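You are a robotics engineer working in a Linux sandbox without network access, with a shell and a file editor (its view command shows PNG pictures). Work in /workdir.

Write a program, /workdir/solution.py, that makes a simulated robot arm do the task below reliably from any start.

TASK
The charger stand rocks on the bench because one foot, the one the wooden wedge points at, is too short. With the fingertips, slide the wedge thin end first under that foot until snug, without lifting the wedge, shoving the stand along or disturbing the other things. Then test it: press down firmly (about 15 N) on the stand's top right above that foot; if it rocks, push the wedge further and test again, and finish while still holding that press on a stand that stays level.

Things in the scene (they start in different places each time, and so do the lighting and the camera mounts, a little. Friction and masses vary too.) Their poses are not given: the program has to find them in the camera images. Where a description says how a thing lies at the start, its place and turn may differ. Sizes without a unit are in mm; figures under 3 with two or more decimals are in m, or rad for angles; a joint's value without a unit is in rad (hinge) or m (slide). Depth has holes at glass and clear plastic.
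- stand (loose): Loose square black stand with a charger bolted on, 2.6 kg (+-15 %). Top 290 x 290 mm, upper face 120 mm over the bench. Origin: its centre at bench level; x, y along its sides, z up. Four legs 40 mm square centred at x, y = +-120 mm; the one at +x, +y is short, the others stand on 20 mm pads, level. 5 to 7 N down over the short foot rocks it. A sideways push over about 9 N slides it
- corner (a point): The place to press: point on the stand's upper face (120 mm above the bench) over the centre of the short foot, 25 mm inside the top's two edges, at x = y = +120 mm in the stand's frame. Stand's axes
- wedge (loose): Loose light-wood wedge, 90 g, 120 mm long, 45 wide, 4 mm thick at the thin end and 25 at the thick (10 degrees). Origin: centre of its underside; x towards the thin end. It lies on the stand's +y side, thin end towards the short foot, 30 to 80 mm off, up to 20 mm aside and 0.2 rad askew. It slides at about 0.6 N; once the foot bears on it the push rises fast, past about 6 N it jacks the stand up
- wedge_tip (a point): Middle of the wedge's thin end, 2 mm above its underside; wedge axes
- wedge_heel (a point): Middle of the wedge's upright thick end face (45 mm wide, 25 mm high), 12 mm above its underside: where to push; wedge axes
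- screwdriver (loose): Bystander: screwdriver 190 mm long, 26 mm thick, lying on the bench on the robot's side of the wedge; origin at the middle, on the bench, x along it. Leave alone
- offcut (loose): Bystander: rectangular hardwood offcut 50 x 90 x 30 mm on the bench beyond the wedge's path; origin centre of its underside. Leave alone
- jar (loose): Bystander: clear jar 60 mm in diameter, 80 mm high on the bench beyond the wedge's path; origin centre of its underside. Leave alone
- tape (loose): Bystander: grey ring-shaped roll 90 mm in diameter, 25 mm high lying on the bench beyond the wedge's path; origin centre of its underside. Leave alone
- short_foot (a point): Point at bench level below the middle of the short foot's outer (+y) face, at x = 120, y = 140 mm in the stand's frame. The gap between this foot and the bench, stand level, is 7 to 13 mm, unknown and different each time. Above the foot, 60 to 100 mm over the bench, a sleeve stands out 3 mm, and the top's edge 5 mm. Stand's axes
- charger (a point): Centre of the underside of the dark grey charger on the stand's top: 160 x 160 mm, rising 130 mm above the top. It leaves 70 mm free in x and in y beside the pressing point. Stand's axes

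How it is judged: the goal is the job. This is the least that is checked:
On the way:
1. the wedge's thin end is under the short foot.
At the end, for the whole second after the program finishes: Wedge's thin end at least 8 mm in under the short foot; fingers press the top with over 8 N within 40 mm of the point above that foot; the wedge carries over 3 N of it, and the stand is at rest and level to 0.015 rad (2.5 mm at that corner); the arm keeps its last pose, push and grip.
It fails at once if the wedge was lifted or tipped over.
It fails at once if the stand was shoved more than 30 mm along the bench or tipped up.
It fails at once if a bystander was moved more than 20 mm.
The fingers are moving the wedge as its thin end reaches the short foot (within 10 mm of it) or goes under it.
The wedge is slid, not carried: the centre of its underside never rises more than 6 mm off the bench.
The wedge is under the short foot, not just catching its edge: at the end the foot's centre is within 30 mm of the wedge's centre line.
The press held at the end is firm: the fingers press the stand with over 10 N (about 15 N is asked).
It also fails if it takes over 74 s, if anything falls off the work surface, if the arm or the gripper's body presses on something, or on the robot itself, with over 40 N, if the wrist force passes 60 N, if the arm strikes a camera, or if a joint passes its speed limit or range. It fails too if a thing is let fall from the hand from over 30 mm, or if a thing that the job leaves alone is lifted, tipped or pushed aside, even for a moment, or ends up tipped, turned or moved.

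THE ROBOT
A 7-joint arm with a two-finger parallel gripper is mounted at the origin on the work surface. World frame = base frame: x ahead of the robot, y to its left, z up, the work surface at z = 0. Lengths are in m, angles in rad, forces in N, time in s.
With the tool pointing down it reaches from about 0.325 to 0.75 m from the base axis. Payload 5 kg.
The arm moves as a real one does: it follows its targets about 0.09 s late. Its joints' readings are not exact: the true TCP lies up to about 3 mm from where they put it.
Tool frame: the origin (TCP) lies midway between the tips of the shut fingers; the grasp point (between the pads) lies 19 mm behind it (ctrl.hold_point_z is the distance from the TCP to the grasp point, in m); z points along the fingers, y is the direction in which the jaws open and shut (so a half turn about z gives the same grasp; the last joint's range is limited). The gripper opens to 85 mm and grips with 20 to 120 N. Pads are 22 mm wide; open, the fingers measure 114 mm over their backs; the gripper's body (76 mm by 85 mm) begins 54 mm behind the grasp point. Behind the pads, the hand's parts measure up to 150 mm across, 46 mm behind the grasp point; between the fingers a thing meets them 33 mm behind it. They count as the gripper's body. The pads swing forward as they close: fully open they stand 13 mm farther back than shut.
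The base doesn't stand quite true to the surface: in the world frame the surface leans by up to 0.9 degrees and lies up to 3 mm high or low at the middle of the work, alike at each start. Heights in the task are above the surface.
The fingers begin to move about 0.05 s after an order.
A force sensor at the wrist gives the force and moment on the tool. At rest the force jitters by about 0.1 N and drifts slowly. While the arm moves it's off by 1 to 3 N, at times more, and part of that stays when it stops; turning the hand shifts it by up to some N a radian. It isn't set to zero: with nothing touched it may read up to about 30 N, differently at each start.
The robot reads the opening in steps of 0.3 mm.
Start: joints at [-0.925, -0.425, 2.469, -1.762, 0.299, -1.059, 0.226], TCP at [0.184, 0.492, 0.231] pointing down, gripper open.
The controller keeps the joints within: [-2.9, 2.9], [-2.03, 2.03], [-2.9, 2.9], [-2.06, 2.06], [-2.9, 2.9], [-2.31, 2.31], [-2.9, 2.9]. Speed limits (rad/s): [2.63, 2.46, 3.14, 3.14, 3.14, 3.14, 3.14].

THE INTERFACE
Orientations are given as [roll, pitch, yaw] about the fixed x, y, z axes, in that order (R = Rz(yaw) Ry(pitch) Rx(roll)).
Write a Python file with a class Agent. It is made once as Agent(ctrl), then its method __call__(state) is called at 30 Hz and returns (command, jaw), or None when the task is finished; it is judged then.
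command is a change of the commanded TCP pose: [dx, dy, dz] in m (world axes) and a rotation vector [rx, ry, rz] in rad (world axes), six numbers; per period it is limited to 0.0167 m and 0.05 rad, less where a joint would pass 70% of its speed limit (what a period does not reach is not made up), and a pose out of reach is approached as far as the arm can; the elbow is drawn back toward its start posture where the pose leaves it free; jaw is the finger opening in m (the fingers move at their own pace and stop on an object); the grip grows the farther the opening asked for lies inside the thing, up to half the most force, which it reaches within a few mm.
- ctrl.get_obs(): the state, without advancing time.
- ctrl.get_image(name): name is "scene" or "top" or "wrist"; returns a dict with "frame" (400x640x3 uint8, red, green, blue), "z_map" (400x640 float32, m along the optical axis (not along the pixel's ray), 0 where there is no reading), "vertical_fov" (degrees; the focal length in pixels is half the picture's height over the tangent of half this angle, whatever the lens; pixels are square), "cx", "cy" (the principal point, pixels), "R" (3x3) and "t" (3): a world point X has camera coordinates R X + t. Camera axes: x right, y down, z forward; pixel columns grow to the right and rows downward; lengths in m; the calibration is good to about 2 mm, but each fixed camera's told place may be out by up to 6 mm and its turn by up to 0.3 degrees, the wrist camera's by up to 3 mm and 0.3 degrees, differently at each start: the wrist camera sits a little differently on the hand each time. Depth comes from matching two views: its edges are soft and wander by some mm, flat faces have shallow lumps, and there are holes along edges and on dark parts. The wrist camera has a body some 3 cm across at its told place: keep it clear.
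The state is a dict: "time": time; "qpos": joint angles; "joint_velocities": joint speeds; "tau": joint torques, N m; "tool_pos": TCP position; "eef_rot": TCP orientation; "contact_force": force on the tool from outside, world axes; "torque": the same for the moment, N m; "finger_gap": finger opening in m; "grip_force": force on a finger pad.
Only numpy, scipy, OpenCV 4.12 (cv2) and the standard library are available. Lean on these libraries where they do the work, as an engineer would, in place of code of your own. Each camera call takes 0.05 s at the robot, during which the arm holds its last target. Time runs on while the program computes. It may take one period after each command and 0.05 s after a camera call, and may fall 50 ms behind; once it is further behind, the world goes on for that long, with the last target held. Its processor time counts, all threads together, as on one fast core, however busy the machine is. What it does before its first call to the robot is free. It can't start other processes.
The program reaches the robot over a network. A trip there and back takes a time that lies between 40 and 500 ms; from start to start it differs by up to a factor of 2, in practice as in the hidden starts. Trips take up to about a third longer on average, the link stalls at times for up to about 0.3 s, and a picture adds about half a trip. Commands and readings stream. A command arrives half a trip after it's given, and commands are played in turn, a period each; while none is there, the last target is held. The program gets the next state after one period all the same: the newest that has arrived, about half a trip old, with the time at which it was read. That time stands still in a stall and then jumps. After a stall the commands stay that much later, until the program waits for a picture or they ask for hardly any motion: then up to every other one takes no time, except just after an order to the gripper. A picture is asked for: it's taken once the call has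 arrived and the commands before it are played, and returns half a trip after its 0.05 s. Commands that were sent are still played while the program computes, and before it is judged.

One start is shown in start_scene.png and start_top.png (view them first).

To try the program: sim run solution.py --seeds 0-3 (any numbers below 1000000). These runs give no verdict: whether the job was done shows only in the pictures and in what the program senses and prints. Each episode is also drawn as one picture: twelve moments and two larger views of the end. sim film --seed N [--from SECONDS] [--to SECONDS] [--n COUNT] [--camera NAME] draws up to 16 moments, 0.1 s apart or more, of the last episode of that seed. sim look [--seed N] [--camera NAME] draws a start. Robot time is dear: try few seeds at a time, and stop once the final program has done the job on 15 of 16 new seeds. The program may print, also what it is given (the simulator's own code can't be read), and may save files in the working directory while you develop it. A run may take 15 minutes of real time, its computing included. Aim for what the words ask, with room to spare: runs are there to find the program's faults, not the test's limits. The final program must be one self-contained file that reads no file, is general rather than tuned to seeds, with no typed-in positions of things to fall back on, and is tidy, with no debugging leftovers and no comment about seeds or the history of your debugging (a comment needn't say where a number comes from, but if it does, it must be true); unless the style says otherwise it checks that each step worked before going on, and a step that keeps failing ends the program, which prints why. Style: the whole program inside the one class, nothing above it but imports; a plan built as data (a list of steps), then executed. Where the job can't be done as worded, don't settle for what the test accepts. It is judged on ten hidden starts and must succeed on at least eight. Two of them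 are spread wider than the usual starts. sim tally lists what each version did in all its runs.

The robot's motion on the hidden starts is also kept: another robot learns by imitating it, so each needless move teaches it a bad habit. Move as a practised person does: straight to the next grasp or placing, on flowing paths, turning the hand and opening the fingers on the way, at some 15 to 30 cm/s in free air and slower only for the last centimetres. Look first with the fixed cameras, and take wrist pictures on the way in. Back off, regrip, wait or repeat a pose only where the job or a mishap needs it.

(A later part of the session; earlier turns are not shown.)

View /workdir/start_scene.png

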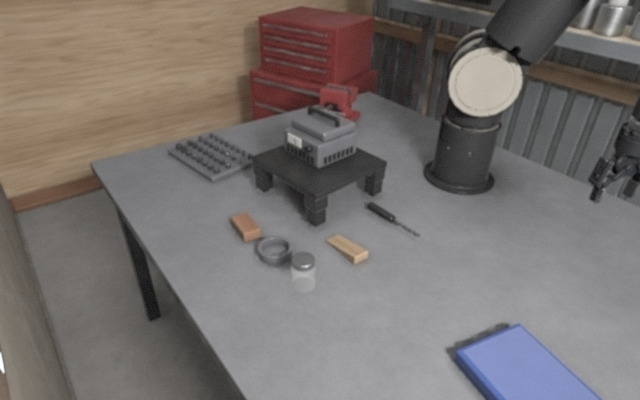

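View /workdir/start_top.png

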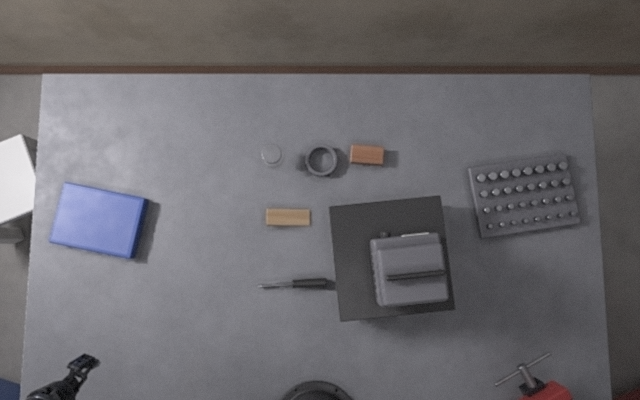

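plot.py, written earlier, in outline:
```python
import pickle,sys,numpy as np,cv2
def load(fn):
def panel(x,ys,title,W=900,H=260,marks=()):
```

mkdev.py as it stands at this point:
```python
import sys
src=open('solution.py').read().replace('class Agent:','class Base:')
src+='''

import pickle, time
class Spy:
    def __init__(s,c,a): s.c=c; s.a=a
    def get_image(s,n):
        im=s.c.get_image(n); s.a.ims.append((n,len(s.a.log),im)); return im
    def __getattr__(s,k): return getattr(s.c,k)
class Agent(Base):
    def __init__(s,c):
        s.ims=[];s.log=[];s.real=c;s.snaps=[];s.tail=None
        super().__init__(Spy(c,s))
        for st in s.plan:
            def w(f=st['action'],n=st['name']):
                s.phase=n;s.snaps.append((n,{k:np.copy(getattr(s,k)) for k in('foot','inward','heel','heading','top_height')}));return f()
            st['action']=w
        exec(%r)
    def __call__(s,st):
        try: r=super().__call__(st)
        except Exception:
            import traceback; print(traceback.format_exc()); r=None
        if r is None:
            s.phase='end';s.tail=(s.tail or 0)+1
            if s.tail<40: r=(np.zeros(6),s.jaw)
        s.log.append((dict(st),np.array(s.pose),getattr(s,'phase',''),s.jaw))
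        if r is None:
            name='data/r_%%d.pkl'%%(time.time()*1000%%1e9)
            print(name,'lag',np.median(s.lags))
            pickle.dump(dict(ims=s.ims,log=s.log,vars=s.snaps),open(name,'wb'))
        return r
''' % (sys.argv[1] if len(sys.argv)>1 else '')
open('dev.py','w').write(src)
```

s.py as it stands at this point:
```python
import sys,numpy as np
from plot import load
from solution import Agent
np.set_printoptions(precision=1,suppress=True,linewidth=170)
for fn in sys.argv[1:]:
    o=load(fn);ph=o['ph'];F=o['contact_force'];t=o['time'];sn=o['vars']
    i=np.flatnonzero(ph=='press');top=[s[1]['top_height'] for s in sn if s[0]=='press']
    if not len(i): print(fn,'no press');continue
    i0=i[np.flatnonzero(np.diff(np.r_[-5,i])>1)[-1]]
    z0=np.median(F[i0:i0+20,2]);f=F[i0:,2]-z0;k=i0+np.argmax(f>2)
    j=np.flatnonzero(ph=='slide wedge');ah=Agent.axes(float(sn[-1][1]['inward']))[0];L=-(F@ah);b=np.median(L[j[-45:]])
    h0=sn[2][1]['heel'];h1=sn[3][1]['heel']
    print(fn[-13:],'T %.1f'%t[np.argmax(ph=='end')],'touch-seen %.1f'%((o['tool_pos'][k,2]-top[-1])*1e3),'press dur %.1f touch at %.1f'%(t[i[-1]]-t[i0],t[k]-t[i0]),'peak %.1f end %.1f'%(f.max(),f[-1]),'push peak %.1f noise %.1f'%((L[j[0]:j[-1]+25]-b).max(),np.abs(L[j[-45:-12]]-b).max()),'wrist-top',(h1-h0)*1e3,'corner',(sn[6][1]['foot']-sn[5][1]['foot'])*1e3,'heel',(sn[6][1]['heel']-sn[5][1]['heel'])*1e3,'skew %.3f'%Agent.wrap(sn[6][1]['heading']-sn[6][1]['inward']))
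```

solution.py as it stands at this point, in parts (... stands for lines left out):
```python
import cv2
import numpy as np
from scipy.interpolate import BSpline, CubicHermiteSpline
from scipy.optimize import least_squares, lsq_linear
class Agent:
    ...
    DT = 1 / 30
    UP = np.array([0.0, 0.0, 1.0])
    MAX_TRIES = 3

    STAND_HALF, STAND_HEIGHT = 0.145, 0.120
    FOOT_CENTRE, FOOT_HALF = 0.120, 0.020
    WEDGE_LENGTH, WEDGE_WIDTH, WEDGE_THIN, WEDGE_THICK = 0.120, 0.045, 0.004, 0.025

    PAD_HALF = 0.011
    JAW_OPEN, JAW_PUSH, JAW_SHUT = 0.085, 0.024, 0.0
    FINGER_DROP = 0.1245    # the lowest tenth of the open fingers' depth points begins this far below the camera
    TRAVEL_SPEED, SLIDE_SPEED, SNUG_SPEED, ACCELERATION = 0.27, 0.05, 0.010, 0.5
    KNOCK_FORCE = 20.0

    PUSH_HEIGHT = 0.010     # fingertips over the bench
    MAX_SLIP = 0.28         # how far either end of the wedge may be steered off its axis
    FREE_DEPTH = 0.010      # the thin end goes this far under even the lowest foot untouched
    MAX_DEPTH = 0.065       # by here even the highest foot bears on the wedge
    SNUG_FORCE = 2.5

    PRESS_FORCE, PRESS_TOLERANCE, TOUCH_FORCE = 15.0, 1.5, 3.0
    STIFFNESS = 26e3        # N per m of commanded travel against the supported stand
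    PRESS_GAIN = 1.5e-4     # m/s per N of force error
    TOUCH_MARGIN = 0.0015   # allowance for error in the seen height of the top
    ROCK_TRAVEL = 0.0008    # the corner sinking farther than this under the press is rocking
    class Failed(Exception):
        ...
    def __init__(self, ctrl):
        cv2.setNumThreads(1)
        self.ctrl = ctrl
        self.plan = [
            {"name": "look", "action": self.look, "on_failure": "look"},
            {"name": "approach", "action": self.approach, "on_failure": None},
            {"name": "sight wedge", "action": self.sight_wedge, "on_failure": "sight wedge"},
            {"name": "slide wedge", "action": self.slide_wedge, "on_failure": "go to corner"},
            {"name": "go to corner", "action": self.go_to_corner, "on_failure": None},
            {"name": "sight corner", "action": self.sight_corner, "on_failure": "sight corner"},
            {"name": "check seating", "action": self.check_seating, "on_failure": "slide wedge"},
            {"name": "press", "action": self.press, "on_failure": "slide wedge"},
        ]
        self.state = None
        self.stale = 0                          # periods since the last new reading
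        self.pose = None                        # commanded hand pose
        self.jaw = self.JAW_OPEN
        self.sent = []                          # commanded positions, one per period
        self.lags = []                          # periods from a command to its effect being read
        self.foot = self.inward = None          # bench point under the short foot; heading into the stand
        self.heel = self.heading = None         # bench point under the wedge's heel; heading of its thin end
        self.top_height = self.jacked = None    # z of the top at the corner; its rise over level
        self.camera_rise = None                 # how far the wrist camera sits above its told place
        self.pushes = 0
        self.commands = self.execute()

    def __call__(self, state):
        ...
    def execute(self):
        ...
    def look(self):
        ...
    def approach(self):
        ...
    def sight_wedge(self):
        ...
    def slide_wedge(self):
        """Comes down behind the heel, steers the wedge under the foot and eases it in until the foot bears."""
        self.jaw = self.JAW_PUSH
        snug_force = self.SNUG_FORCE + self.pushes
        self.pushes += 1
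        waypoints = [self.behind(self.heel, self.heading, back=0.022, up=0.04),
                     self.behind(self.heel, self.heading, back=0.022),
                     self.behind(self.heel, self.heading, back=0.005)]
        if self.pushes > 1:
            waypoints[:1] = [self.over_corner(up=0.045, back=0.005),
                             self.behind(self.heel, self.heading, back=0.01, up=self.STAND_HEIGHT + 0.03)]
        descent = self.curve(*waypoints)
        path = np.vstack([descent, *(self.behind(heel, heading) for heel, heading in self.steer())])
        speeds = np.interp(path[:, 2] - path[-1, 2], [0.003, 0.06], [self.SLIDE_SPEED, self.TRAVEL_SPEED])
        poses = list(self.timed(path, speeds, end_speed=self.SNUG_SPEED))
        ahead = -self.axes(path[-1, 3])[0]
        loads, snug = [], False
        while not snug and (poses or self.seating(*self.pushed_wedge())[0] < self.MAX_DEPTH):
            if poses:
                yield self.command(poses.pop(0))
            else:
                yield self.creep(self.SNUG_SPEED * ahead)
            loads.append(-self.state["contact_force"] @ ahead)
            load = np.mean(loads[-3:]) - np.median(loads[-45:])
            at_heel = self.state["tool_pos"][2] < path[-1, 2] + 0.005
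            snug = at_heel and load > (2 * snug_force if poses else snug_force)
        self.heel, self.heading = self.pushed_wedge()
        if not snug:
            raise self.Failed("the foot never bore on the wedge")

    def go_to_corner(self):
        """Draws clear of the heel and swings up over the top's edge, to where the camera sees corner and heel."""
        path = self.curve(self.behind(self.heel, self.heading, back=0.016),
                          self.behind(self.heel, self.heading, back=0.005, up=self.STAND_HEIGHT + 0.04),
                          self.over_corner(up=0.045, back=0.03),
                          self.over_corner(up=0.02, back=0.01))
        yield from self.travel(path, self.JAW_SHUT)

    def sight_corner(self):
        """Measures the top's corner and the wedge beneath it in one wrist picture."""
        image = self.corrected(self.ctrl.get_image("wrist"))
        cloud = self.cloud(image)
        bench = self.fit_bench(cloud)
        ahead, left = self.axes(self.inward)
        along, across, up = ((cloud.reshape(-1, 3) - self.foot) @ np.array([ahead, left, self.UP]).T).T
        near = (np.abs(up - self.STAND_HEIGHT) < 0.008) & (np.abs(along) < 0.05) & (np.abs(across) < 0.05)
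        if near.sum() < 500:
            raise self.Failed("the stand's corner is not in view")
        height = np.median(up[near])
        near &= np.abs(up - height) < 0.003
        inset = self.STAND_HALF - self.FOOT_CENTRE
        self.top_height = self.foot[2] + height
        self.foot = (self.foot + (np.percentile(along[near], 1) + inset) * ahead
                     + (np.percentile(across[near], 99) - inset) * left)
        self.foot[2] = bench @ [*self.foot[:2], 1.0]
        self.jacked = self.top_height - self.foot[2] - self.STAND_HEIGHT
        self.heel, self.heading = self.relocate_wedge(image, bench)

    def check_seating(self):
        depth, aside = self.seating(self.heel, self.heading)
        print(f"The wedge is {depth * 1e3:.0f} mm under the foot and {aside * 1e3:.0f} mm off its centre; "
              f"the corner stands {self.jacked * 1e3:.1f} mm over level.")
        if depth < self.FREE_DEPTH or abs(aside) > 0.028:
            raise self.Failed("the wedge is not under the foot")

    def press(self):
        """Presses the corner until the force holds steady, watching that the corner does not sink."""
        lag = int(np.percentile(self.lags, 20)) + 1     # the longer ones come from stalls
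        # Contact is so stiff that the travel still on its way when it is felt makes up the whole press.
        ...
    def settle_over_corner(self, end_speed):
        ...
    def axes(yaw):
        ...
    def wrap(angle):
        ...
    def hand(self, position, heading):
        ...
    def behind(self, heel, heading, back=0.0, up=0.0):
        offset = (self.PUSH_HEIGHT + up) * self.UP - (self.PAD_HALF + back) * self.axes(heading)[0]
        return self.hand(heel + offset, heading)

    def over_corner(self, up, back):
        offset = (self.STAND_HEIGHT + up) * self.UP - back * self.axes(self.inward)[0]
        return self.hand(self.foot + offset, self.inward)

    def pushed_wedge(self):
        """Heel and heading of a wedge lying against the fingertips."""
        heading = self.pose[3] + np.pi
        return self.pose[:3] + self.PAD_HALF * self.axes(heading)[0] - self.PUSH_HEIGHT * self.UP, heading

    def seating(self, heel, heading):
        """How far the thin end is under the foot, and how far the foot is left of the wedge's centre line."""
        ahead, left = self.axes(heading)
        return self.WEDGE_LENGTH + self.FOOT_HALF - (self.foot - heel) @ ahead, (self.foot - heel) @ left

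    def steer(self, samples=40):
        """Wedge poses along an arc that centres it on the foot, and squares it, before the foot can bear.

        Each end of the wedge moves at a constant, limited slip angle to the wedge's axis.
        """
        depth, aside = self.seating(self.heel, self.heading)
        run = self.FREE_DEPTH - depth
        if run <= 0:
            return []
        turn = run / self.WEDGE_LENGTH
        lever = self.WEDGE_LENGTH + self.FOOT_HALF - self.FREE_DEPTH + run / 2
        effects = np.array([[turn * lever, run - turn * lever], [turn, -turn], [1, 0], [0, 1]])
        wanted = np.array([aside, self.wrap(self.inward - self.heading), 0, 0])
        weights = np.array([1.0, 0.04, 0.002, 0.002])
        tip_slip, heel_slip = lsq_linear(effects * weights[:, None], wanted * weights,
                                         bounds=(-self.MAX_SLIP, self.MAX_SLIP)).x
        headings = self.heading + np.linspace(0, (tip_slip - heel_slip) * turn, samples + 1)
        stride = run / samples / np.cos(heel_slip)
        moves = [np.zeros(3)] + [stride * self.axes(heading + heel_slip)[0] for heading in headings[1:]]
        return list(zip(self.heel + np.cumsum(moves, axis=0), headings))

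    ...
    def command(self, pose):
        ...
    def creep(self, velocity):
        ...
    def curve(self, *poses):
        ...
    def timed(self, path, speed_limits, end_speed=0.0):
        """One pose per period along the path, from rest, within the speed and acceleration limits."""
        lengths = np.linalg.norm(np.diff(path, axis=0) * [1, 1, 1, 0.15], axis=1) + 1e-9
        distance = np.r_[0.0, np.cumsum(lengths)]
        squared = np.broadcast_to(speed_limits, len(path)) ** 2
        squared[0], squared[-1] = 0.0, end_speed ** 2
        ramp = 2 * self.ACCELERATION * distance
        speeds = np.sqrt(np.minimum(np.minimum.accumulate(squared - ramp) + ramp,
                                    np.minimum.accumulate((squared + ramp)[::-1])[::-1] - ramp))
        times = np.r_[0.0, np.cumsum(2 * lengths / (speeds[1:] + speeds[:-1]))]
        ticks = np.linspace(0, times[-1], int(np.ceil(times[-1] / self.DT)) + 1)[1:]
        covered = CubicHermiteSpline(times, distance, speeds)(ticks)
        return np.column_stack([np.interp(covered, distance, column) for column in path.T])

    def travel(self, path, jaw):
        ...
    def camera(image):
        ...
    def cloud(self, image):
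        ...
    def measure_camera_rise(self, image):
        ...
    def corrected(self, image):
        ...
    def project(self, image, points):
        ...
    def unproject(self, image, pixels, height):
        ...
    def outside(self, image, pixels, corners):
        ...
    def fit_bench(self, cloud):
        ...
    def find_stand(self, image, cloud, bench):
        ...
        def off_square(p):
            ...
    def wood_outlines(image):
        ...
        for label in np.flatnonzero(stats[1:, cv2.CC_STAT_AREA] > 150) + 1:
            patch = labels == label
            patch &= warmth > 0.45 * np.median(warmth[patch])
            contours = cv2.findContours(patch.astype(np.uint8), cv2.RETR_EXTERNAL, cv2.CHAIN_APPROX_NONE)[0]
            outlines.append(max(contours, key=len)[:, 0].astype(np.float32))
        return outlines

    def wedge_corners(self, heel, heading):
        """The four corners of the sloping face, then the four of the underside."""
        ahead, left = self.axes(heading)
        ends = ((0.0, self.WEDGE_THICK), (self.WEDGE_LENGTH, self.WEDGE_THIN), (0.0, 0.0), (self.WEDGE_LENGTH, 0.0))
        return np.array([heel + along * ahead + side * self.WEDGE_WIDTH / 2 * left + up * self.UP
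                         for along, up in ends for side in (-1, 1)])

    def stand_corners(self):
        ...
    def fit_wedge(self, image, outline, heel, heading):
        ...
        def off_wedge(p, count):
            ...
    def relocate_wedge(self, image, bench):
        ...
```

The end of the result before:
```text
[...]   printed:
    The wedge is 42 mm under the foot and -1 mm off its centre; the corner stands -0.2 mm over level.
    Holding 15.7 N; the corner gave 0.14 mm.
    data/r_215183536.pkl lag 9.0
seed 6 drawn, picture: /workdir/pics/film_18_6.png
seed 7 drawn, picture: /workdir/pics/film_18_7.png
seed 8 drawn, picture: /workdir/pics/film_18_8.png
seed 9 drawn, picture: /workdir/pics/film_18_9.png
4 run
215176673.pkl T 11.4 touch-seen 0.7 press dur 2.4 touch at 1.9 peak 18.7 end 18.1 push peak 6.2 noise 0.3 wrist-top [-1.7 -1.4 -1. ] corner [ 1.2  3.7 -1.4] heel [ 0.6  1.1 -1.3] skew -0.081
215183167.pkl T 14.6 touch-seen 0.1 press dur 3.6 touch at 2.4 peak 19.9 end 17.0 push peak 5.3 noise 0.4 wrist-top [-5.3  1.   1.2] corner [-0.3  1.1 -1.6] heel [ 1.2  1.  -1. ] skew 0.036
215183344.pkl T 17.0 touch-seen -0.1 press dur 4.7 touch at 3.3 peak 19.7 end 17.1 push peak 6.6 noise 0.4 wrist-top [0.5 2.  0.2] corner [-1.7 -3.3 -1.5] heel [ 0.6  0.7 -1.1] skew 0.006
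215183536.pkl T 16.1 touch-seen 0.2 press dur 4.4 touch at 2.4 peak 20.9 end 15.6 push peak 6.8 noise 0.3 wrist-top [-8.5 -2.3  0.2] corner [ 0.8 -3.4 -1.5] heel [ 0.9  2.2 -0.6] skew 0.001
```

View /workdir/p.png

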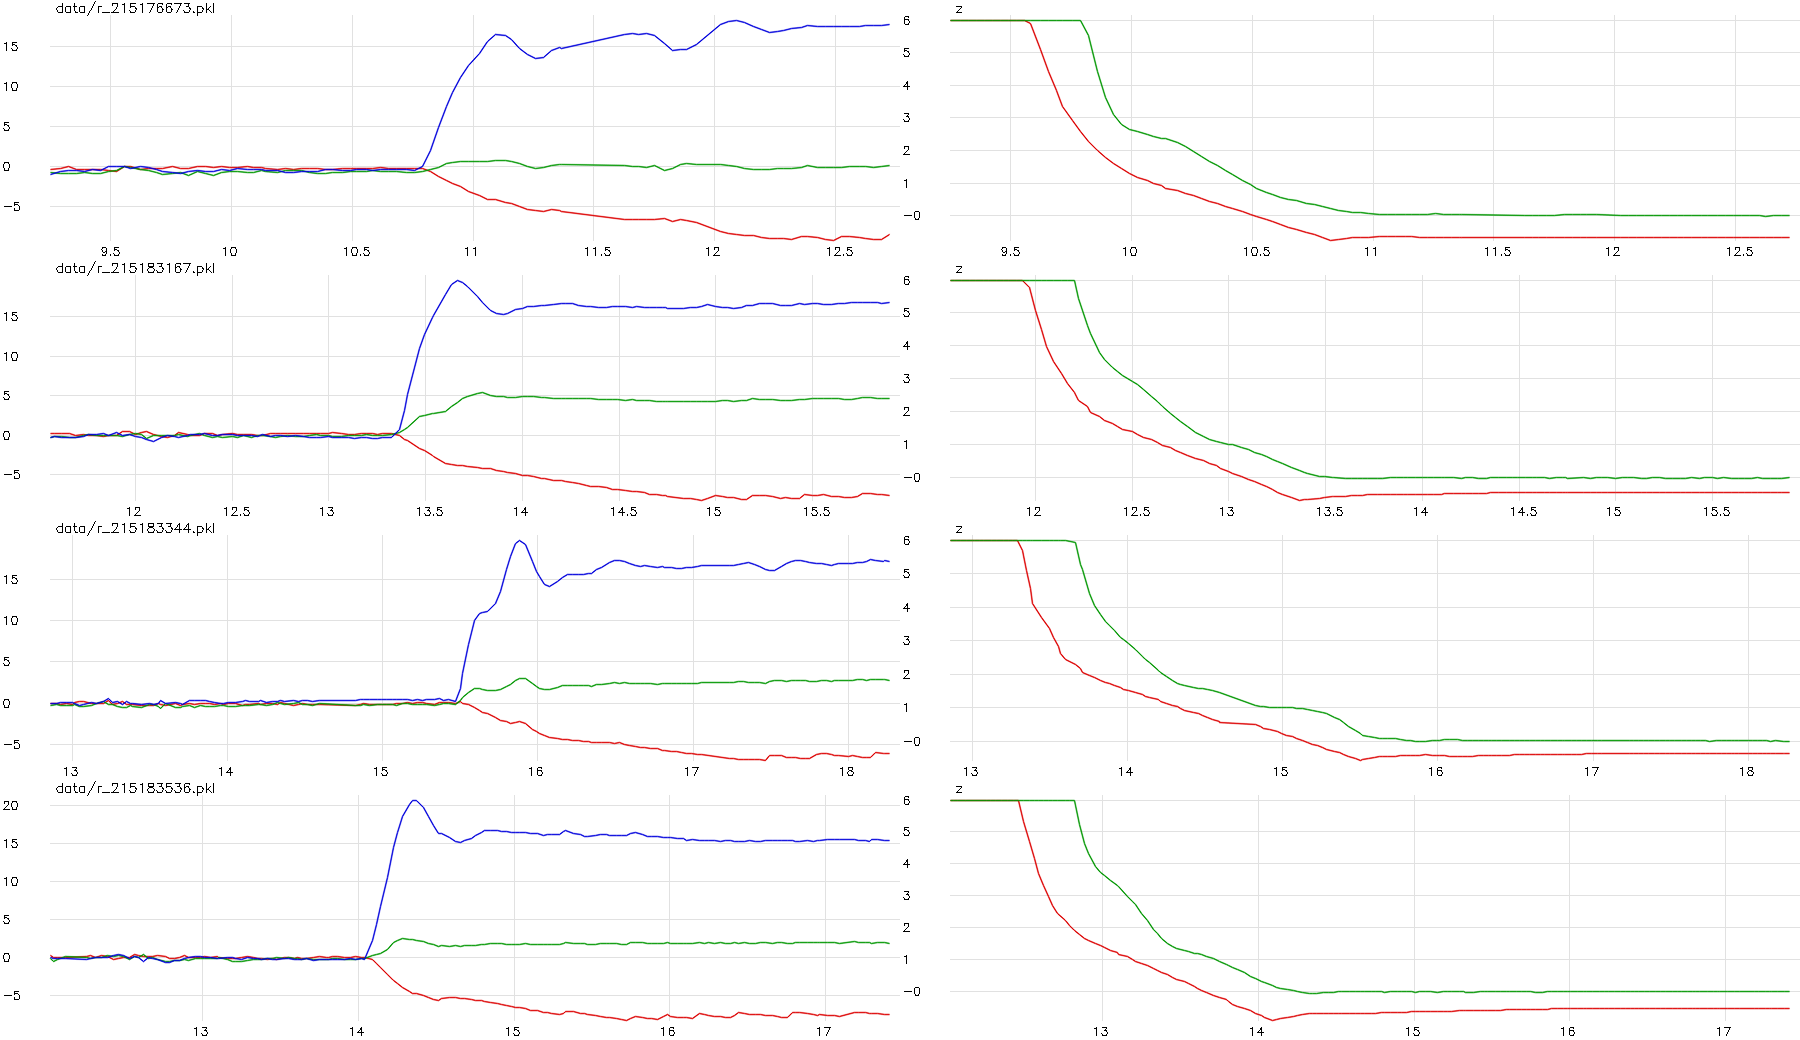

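```bash
cd /workdir; python3 - <<'E'
from plot import *
from solution import Agent
import glob
np.set_printoptions(precision=3,suppress=True,linewidth=150)
c=[]
for fn in sorted(glob.glob('data/r_*')):
    o=load(fn);F=o['contact_force'];i=np.argmax(o['ph']=='press');i+=np.argmax(F[i:,2]-F[i+10,2]>3)-8;t=o['time'][i:]
    c.append(np.hstack([panel(t,(F[i:]-F[i]).T,fn,W=600),panel(t,np.clip((o['tool_pos'][i:]-o['tool_pos'][i+8]).T*1e3,-1,.4),'xyz mm',W=600),panel(t,(o['qpos'][i:]-o['qpos'][i+8]).T*1e3,'q mrad',W=600)]))
    a=Agent(None)
    for k in (3,6):
        for n,v in o['vars'][k][1].items(): setattr(a,n,v)
        print(fn,o['vars'][k][0],np.array(a.seating(a.heel,a.heading)),a.wrap(a.heading-a.inward))
        if k==3: e=a.steer()[-1];print('   planned',np.array(a.seating(*e)),a.wrap(e[1]-a.inward))
cv2.imwrite('p.png',np.vstack(c))
E
```

View /workdir/p.png

View /workdir/pics/film_18_7.png

```text
data/r_215176673.pkl slide wedge [-0.031 -0.03 ] 0.10574726552862312
   planned [ 0.006 -0.012] -0.0872977088469371
data/r_215176673.pkl check seating [ 0.028 -0.012] -0.08107271858821896
data/r_215183167.pkl slide wedge [-0.052  0.027] -0.1560707210335881
   planned [0.008 0.001] 0.036875731374879095
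data/r_215183167.pkl check seating [ 0.047 -0.   ] 0.03608937304900106
data/r_215183344.pkl slide wedge [-0.062 -0.013] 0.06588523678509528
   planned [0.01 0.  ] -0.0003637285105924093
data/r_215183344.pkl check seating [ 0.053 -0.003] 0.0055201362884602645
data/r_215183536.pkl slide wedge [-0.073  0.013] -0.1896109791321452
   planned [0.009 0.   ] -0.0011788804084833515
data/r_215183536.pkl check seating [ 0.042 -0.001] 0.0008563996518438088
```

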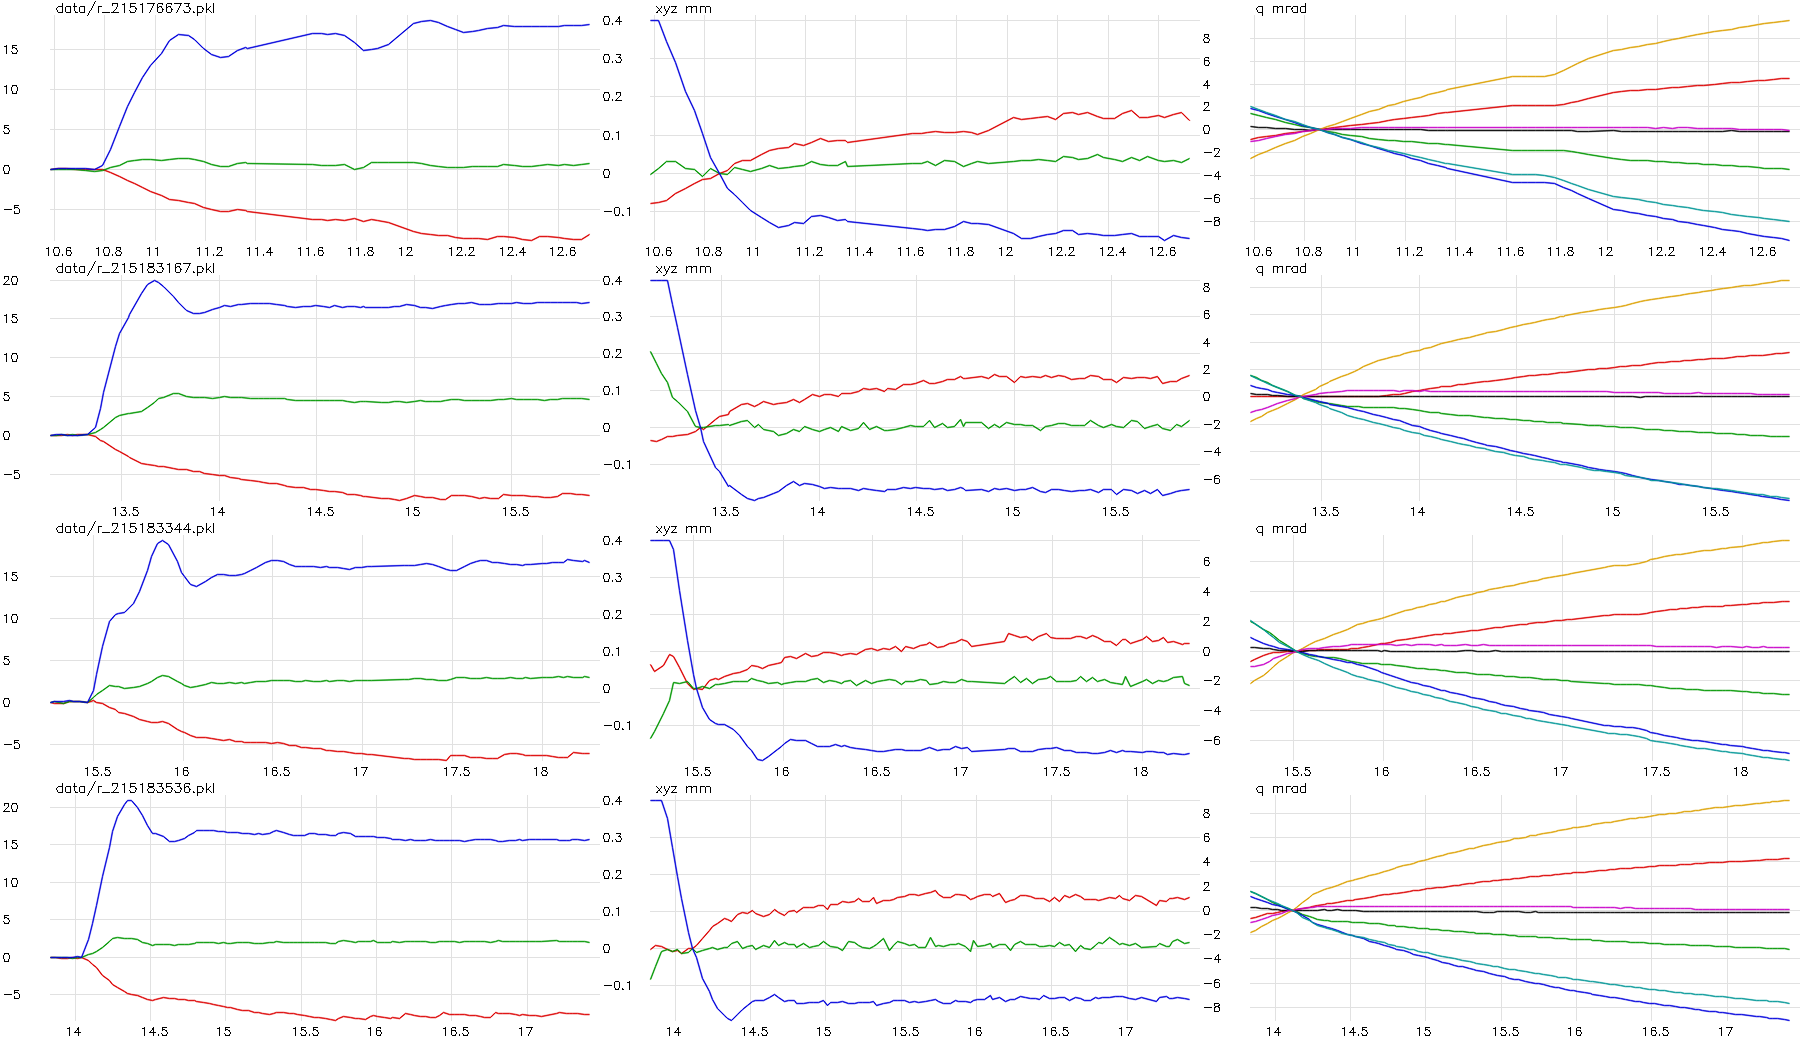

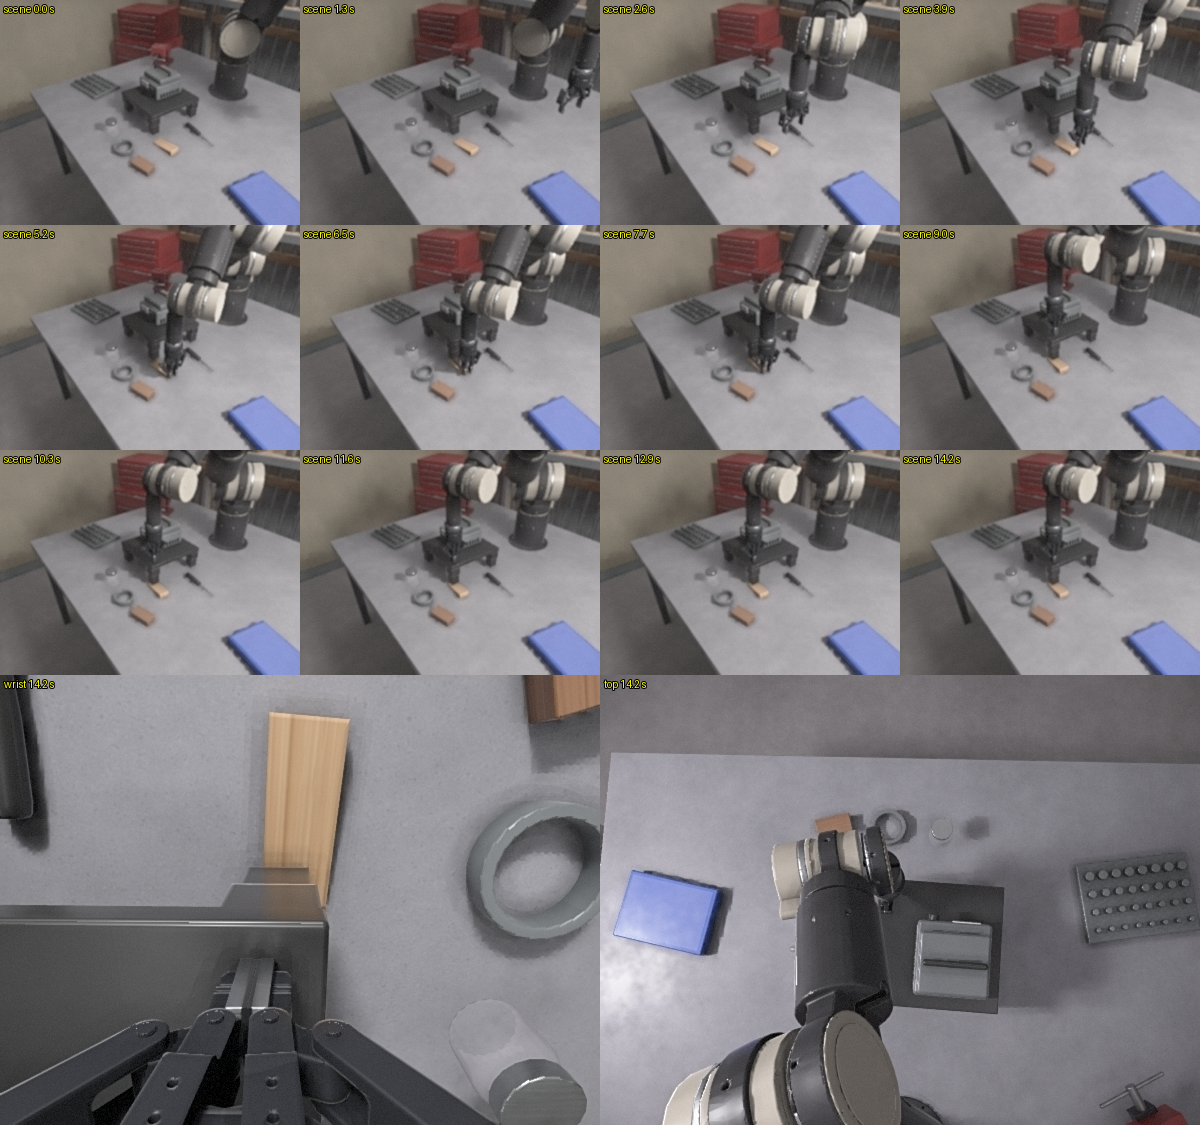

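```bash
cd /workdir; mv data/r_* old/; python3 - <<'E'
s=open('solution.py').read()
def rep(a,b):
    global s
    assert s.count(a)==1,a
    s=s.replace(a,b)
rep("0.085, 0.024, 0.0","0.085, 0.027, 0.0")
rep("MAX_SLIP = 0.28 ","MAX_SLIP = 0.38 ")
a=s.index("    def steer(");b=s.index("    # Motion")
s=s[:a]+'''    def steer(self, samples=60):
        """Wedge poses along an arc that centres it on the foot and squares it to the stand.

        Each end of the wedge moves at a constant, limited slip angle to the wedge's axis. The arc ends
        before the foot can bear, unless the wedge lies too far aside for that.
        """
        depth, aside = self.seating(self.heel, self.heading)
        if depth >= self.FREE_DEPTH:
            return []
        wanted = np.array([aside, self.wrap(self.inward - self.heading), 0, 0])
        weights = np.array([1.0, 0.04, 0.002, 0.002])
        for end_depth in self.FREE_DEPTH + np.linspace(0, 0.025, 6):
            run = end_depth - depth
            turn = run / self.WEDGE_LENGTH
            lever = self.WEDGE_LENGTH + self.FOOT_HALF - end_depth + run / 2
            effects = np.array([[turn * lever, run - turn * lever], [turn, -turn], [1, 0], [0, 1]])
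            fit = lsq_linear(effects * weights[:, None], wanted * weights, bounds=(-self.MAX_SLIP, self.MAX_SLIP))
            if np.linalg.norm(fit.fun) < 0.003:
                break
        tip_slip, heel_slip = fit.x
        headings = self.heading + np.linspace(0, (tip_slip - heel_slip) * turn, samples + 1)
        stride = run / samples / np.cos(heel_slip)
        moves = [np.zeros(3)] + [stride * self.axes(heading + heel_slip)[0] for heading in headings[1:]]
        return list(zip(self.heel + np.cumsum(moves, axis=0), headings))

'''+s[b:]
a=s.index("        descent = self.curve(*waypoints)");b=s.index("    def go_to_corner")
s=s[:a]+'''        path = np.vstack([self.curve(*waypoints), *(self.behind(*wedge) for wedge in self.steer())])
        speeds = np.interp(path[:, 2] - path[-1, 2], [0.003, 0.06], [self.SLIDE_SPEED, self.TRAVEL_SPEED])
        speeds[[self.may_bear(pose) for pose in path]] = self.SNUG_SPEED
        poses = list(self.timed(path, speeds, end_speed=self.SNUG_SPEED))
        ahead = -self.axes(path[-1, 3])[0]
        loads, snug = [], False
        while not snug and (poses or self.seating(*self.pushed_wedge(self.pose))[0] < self.MAX_DEPTH):
            yield self.command(poses.pop(0)) if poses else self.creep(self.SNUG_SPEED * ahead)
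            loads.append(-self.state["contact_force"] @ ahead)
            load = np.mean(loads[-3:]) - np.median(loads[-45:])
            at_heel = self.state["tool_pos"][2] < path[-1, 2] + 0.005
            # The force reading is rougher at speed, where the foot is not expected anyway.
            snug = at_heel and load > (snug_force if self.may_bear(self.pose) else 2 * snug_force)
        self.heel, self.heading = self.pushed_wedge(self.pose)
        if not snug:
            raise self.Failed("the foot never bore on the wedge")

'''+s[b:]
rep('''    def pushed_wedge(self):
        """Heel and heading of a wedge lying against the fingertips."""
        heading = self.pose[3] + np.pi
        return self.pose[:3] + self.PAD_HALF * self.axes(heading)[0] - self.PUSH_HEIGHT * self.UP, heading
''','''    def pushed_wedge(self, pose):
        """Heel and heading of a wedge lying against the fingertips."""
        heading = pose[3] + np.pi
        return pose[:3] + self.PAD_HALF * self.axes(heading)[0] - self.PUSH_HEIGHT * self.UP, heading

    def may_bear(self, pose):
        """Whether a hand at this pose has the wedge so far in that the foot could bear on it."""
        heel, heading = self.pushed_wedge(pose)
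        return heel[2] < self.heel[2] + 0.003 and self.seating(heel, heading)[0] > self.FREE_DEPTH
''')
rep("[1, 1, 1, 0.15]","[1, 1, 1, 0.1]")
open('solution.py','w').write(s)
E
python3 - <<'E'
import numpy as np,time
from solution import Agent
np.set_printoptions(precision=3,suppress=True)
for off,side,sk in [(.031,.018,.106),(.03,.02,.2),(.03,.02,-.2),(.03,0,.2),(.05,.02,.2),(.08,.02,.2),(.03,.03,.3),(.02,.02,.2)]:
    a=Agent(None);a.foot=np.zeros(3);a.inward=0.;a.heading=sk;a.heel=np.array([-.08-off,side,0])-.06*a.axes(sk)[0]
    t=time.time();P=a.steer();t=time.time()-t;S=np.array([[*a.seating(*p),p[1]] for p in P])
    print(off,side,sk,'start',S[0],'at17',S[np.argmin(abs(S[:,0]-.017))],'end',S[-1],'heel y',np.array([p[0][1] for p in P])[[0,-1]],round(t,4))
E
python3 mkdev.py; sim run dev.py --seeds 7; python3 s.py data/r_*; python3 plot.py data/r_*
```

View /workdir/p.png

```text
0.031 0.018 0.106 start [-0.028 -0.03   0.106] at17 [ 0.017 -0.009  0.001] end [ 0.033 -0.003 -0.034] heel y [0.012 0.007] 0.009
0.03 0.02 0.2 start [-0.024 -0.041  0.2  ] at17 [ 0.017 -0.017 -0.068] end [ 0.027 -0.013 -0.128] heel y [0.008 0.027] 0.0077
0.03 0.02 -0.2 start [-0.032  0.002 -0.2  ] at17 [ 0.015  0.    -0.061] end [ 0.015  0.    -0.061] heel y [0.032 0.007] 0.0025
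0.03 0 0.2 start [-0.028 -0.022  0.2  ] at17 [ 0.008 -0.001 -0.019] end [ 0.008 -0.001 -0.019] heel y [-0.012  0.004] 0.0015
0.05 0.02 0.2 start [-0.043 -0.045  0.2  ] at17 [ 0.017 -0.01  -0.077] end [ 0.027 -0.006 -0.119] heel y [0.008 0.02 ] 0.0074
0.08 0.02 0.2 start [-0.073 -0.051  0.2  ] at17 [ 0.017 -0.003 -0.034] end [ 0.024 -0.001 -0.05 ] heel y [0.008 0.007] 0.0062
0.03 0.03 0.3 start [-0.016 -0.061  0.3  ] at17 [ 0.017 -0.038 -0.003] end [ 0.02  -0.036 -0.024] heel y [0.012 0.039] 0.0062
0.02 0.02 0.2 start [-0.014 -0.039  0.2  ] at17 [ 0.017 -0.021 -0.038] end [ 0.027 -0.017 -0.104] heel y [0.008 0.029] 0.0077
seed 7: ran (13.75 s)
  peaks (forces smoothed over 0.04 s; joint_speed as a share of its limit): {'wrist_N': 20.86, 'joint_speed': 0.31}
  printed:
    The wedge is 28 mm under the foot and -6 mm off its centre; the corner stands 1.0 mm over level.
    Holding 15.2 N; the corner gave 0.14 mm.
    data/r_215269270.pkl lag 8.0
seed 7 drawn, picture: /workdir/pics/film_19_7.png
1 run
215269270.pkl T 11.0 touch-seen 0.7 press dur 2.4 touch at 1.9 peak 19.0 end 17.8 push peak 6.5 noise 0.3 wrist-top [-1.7 -1.4 -1. ] corner [ 1.2  3.4 -1.4] heel [ 1.3  1.1 -1.2] skew 0.000
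```

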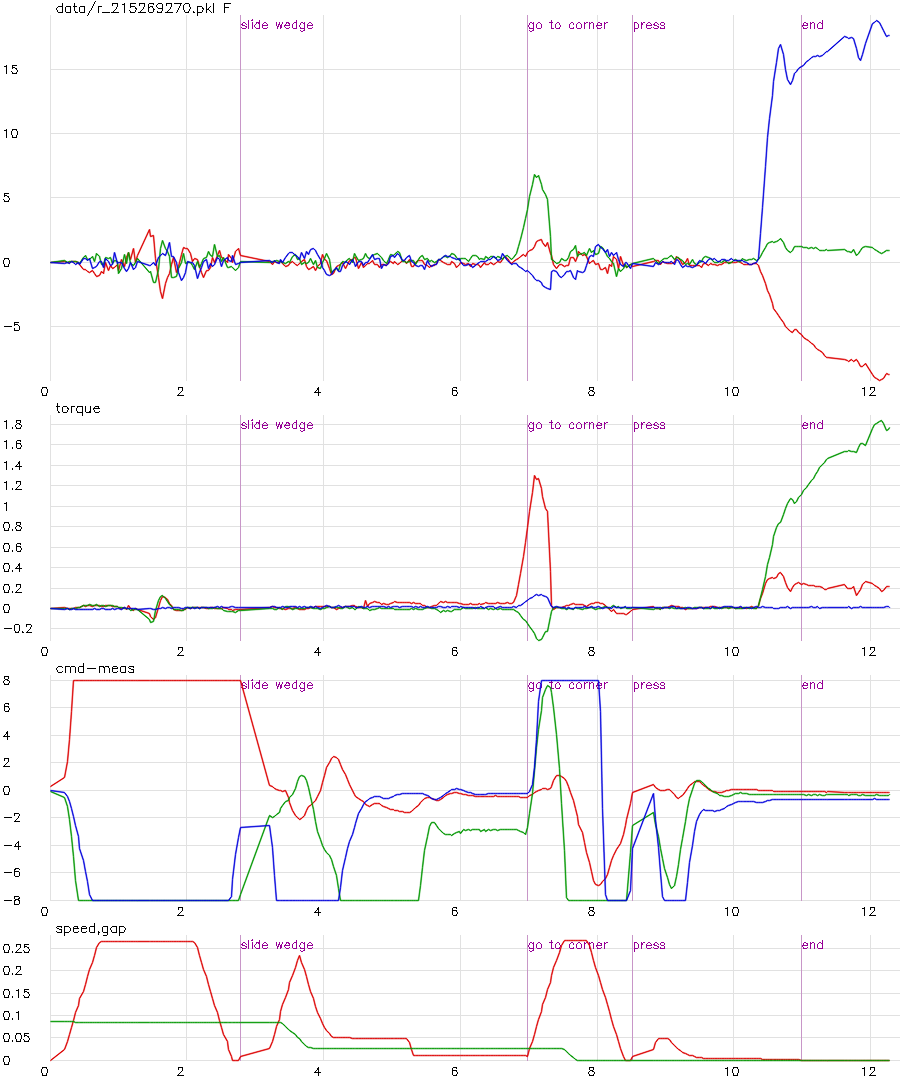

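```bash
cd /workdir; mv data/r_* old/; cat > t6.py <<'E'
import glob,numpy as np,cv2,sys,time
from plot import load
from solution import Agent
np.set_printoptions(precision=1,suppress=True,linewidth=150)
class C:
    def __init__(s,ims): s.ims=list(ims)
    def get_image(s,n): return s.ims.pop(0)
class B(Agent):
    @staticmethod
    def wood_outlines(image):
        frame = cv2.GaussianBlur(image["frame"], (3, 3), 0).astype(np.float32)
        red, green, blue = cv2.split(frame / np.median(frame[::8, ::8].reshape(-1, 3), axis=0))
        mask = (red - blue > np.maximum(0.15 * red, 0.07)) & (green > blue)
        contours = cv2.findContours(mask.astype(np.uint8), cv2.RETR_EXTERNAL, cv2.CHAIN_APPROX_NONE)[0]
        return [c[:, 0].astype(np.float32) for c in contours if cv2.contourArea(c) > 150]
rng=np.random.default_rng(0)
def mod(im,kind,a,k):
    f=im['frame'].astype('f4')
    if kind=='dark':f*=.5
    if kind=='bright':f*=1.35
    if kind=='warm':f*=[1.12,1,.8]
    if kind=='cool':f*=[.85,1,1.15]
    if kind=='shadow':
        p=a.project(im,k['heel']+.04*a.axes(float(k['heading']))[0]+[0,0,.02]);v,u=np.indices((400,640));t=rng.uniform(0,6.28)
        f*=np.where(((u-p[0])*np.cos(t)+(v-p[1])*np.sin(t)>0)&(np.hypot(u-p[0],v-p[1])<120),.42,1)[...,None]
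    return dict(im,frame=np.clip(f,0,255).astype('u1'))
runs=[load(f) for f in sorted(glob.glob('old/r_*'))[2:]]
for cls in (Agent,B):
  for kind in ('none','dark','bright','warm','cool','shadow'):
    E=[];fails=0
    for o in runs:
        v=o['vars'];a=cls(None);a.ctrl=C([mod(i[2],kind,a,v[j][1]) for i,j in zip(o['ims'],(1,3,6))]);e=[]
        def d(j): return [np.linalg.norm((a.heel-v[j][1]['heel'])[:2])*1e3,abs(a.wrap(a.heading-v[j][1]['heading']))*100]
        try:
            a.look();e+=d(1);a.sight_wedge();e+=d(3);a.heel=v[5][1]['heel'];a.heading=float(v[5][1]['heading']);a.sight_corner();e+=d(6);E.append(e)
        except a.Failed as x: fails+=1;print('   ',x,len(e))
    print(cls.__name__,kind,'fails',fails,'max',np.max(E,0),'median',np.median(E,0))
E
python3 t6.py
```

```text
Agent none fails 0 max [0. 0. 0. 0. 0. 0.] median [0. 0. 0. 0. 0. 0.]
Agent dark fails 0 max [0.6 0.7 0.1 0.1 0.1 0.2] median [0.3 0.2 0.  0.  0.  0.1]
    the wooden patch does not have the wedge's shape 4
    the wooden patch does not have the wedge's shape 4
    the wooden patch does not have the wedge's shape 4
Agent bright fails 3 max [0.4 0.7 0.1 0.1 2.7 0.8] median [0.2 0.3 0.  0.  2.3 0.1]
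Agent warm fails 0 max [0.4 0.5 0.1 0.1 1.1 0.2] median [0.2 0.1 0.  0.  0.1 0.1]
Agent cool fails 0 max [0.5 0.9 0.  0.1 0.1 0.3] median [0.3 0.3 0.  0.  0.  0. ]
    the wooden patch does not have the wedge's shape 4
Agent shadow fails 1 max [7.1 4.9 1.3 0.8 1.4 1. ] median [2.1 1.6 1.  0.2 0.9 0.3]
B none fails 0 max [1.8 0.9 0.7 0.9 0.6 1.1] median [1.  0.2 0.3 0.2 0.3 0.3]
B dark fails 0 max [1.6 1.2 0.7 0.9 0.6 1.3] median [1.2 0.5 0.4 0.2 0.2 0.2]
    the wooden patch does not have the wedge's shape 4
    the wooden patch does not have the wedge's shape 4
    the wooden patch does not have the wedge's shape 4
B bright fails 3 max [1.8 1.6 0.7 0.5 3.4 1.1] median [1.2 0.2 0.4 0.2 2.4 0.6]
B warm fails 0 max [1.8 1.7 0.8 0.8 1.1 1.1] median [1.  0.4 0.3 0.2 0.4 0.4]
B cool fails 0 max [1.7 1.9 0.7 1.  0.6 1.6] median [1.4 0.4 0.3 0.2 0.3 0.2]
B shadow fails 0 max [1.7 1.5 0.9 0.7 1.9 1. ] median [0.8 0.2 0.4 0.3 0.6 0.2]
```

```bash
cd /workdir; python3 - <<'E'
s=open('solution.py').read()
def rep(a,b):
    global s
    assert s.count(a)==1,a
    s=s.replace(a,b)
a=s.index("        frame = cv2.GaussianBlur");b=s.index("    def wedge_corners")
s=s[:a]+'''        frame = cv2.GaussianBlur(image["frame"], (3, 3), 0).astype(np.float32)
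        red, green, blue = cv2.split(frame / np.median(frame[::8, ::8].reshape(-1, 3), axis=0))
        tint = np.where(frame[..., 0] < 250, 0.15, 0.05)    # overexposure washes the colour out
        mask = (red - blue > np.maximum(tint * red, 0.07)) & (green > blue)
        contours = cv2.findContours(mask.astype(np.uint8), cv2.RETR_EXTERNAL, cv2.CHAIN_APPROX_NONE)[0]
        return [contour[:, 0].astype(np.float32) for contour in contours if cv2.contourArea(contour) > 150]

'''+s[b:]
rep('''        self.heel, self.heading = self.relocate_wedge(image, bench)

    def check_seating(self):
        depth, aside = self.seating(self.heel, self.heading)
''','''        try:
            self.heel, self.heading = self.relocate_wedge(image, bench)
        except self.Failed as reason:
            print(f"Taking the wedge to be where the fingers left it: {reason}.")

    def check_depth(self):
        if self.seating(self.heel, self.heading)[0] < self.FREE_DEPTH:
            raise self.Failed("the thin end is not under the foot")

    def check_seating(self):
        """Checks for the faults that pushing further cannot mend."""
        depth, aside = self.seating(self.heel, self.heading)
''')
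rep('''        if depth < self.FREE_DEPTH or abs(aside) > 0.028:
            raise self.Failed("the wedge is not under the foot")
''','''        if abs(aside) > 0.03:
            raise self.Failed("the wedge only catches the foot's edge")
        if self.jacked > 0.0035:
            raise self.Failed("the wedge has jacked the stand up")
''')
rep('''            {"name": "check seating", "action": self.check_seating, "on_failure": "slide wedge"},
''','''            {"name": "check depth", "action": self.check_depth, "on_failure": "slide wedge"},
            {"name": "check seating", "action": self.check_seating, "on_failure": None},
''')
open('solution.py','w').write(s)
E
sed -i 's/for cls in (Agent,B)/for cls in (Agent,)/' t6.py; python3 t6.py; python3 - <<'E'
import glob,numpy as np,cv2
from plot import load
from solution import Agent
a=Agent(None);T=[]
for f in sorted(glob.glob('old/r_*'))[2:]:
    o=load(f);im=o['ims'][2][2];k=o['vars'][6][1];u,v=a.project(im,k['heel']+.03*a.axes(float(k['heading']))[0]+[0,0,.02]).astype(int)
    print(im['frame'][v-8:v+8,u-8:u+8].mean((0,1)).round(),np.median(im['frame'].reshape(-1,3),0))
E
```

```text
Agent none fails 0 max [1.8 0.9 0.7 0.9 0.6 1.1] median [1.  0.2 0.3 0.2 0.3 0.3]
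Agent dark fails 0 max [1.6 1.2 0.7 0.9 0.6 1.3] median [1.2 0.5 0.4 0.2 0.2 0.2]
Agent bright fails 0 max [1.8 1.6 0.7 0.9 2.3 1.5] median [1.1 0.3 0.3 0.2 1.7 0.3]
Agent warm fails 0 max [1.8 1.7 0.8 0.8 0.8 1.1] median [1.  0.4 0.3 0.2 0.3 0.4]
Agent cool fails 0 max [1.7 1.9 0.7 1.  0.6 1.6] median [1.4 0.4 0.3 0.2 0.3 0.2]
Agent shadow fails 0 max [1.7 1.4 1.  1.  2.2 1.9] median [0.7 0.3 0.4 0.3 0.8 0.4]
[211. 179. 146.] [150. 147. 149.]
[205. 172. 141.] [156. 156. 157.]
[218. 187. 152.] [159. 154. 153.]
[223. 185. 146.] [158. 155. 155.]
[224. 186. 147.] [157. 155. 155.]
[208. 173. 140.] [155. 152. 151.]
[196. 164. 129.] [143. 141. 143.]
[194. 161. 131.] [138. 139. 142.]
[206. 171. 139.] [154. 151. 150.]
[210. 174. 143.] [155. 150. 148.]
[198. 165. 131.] [142. 141. 143.]
```

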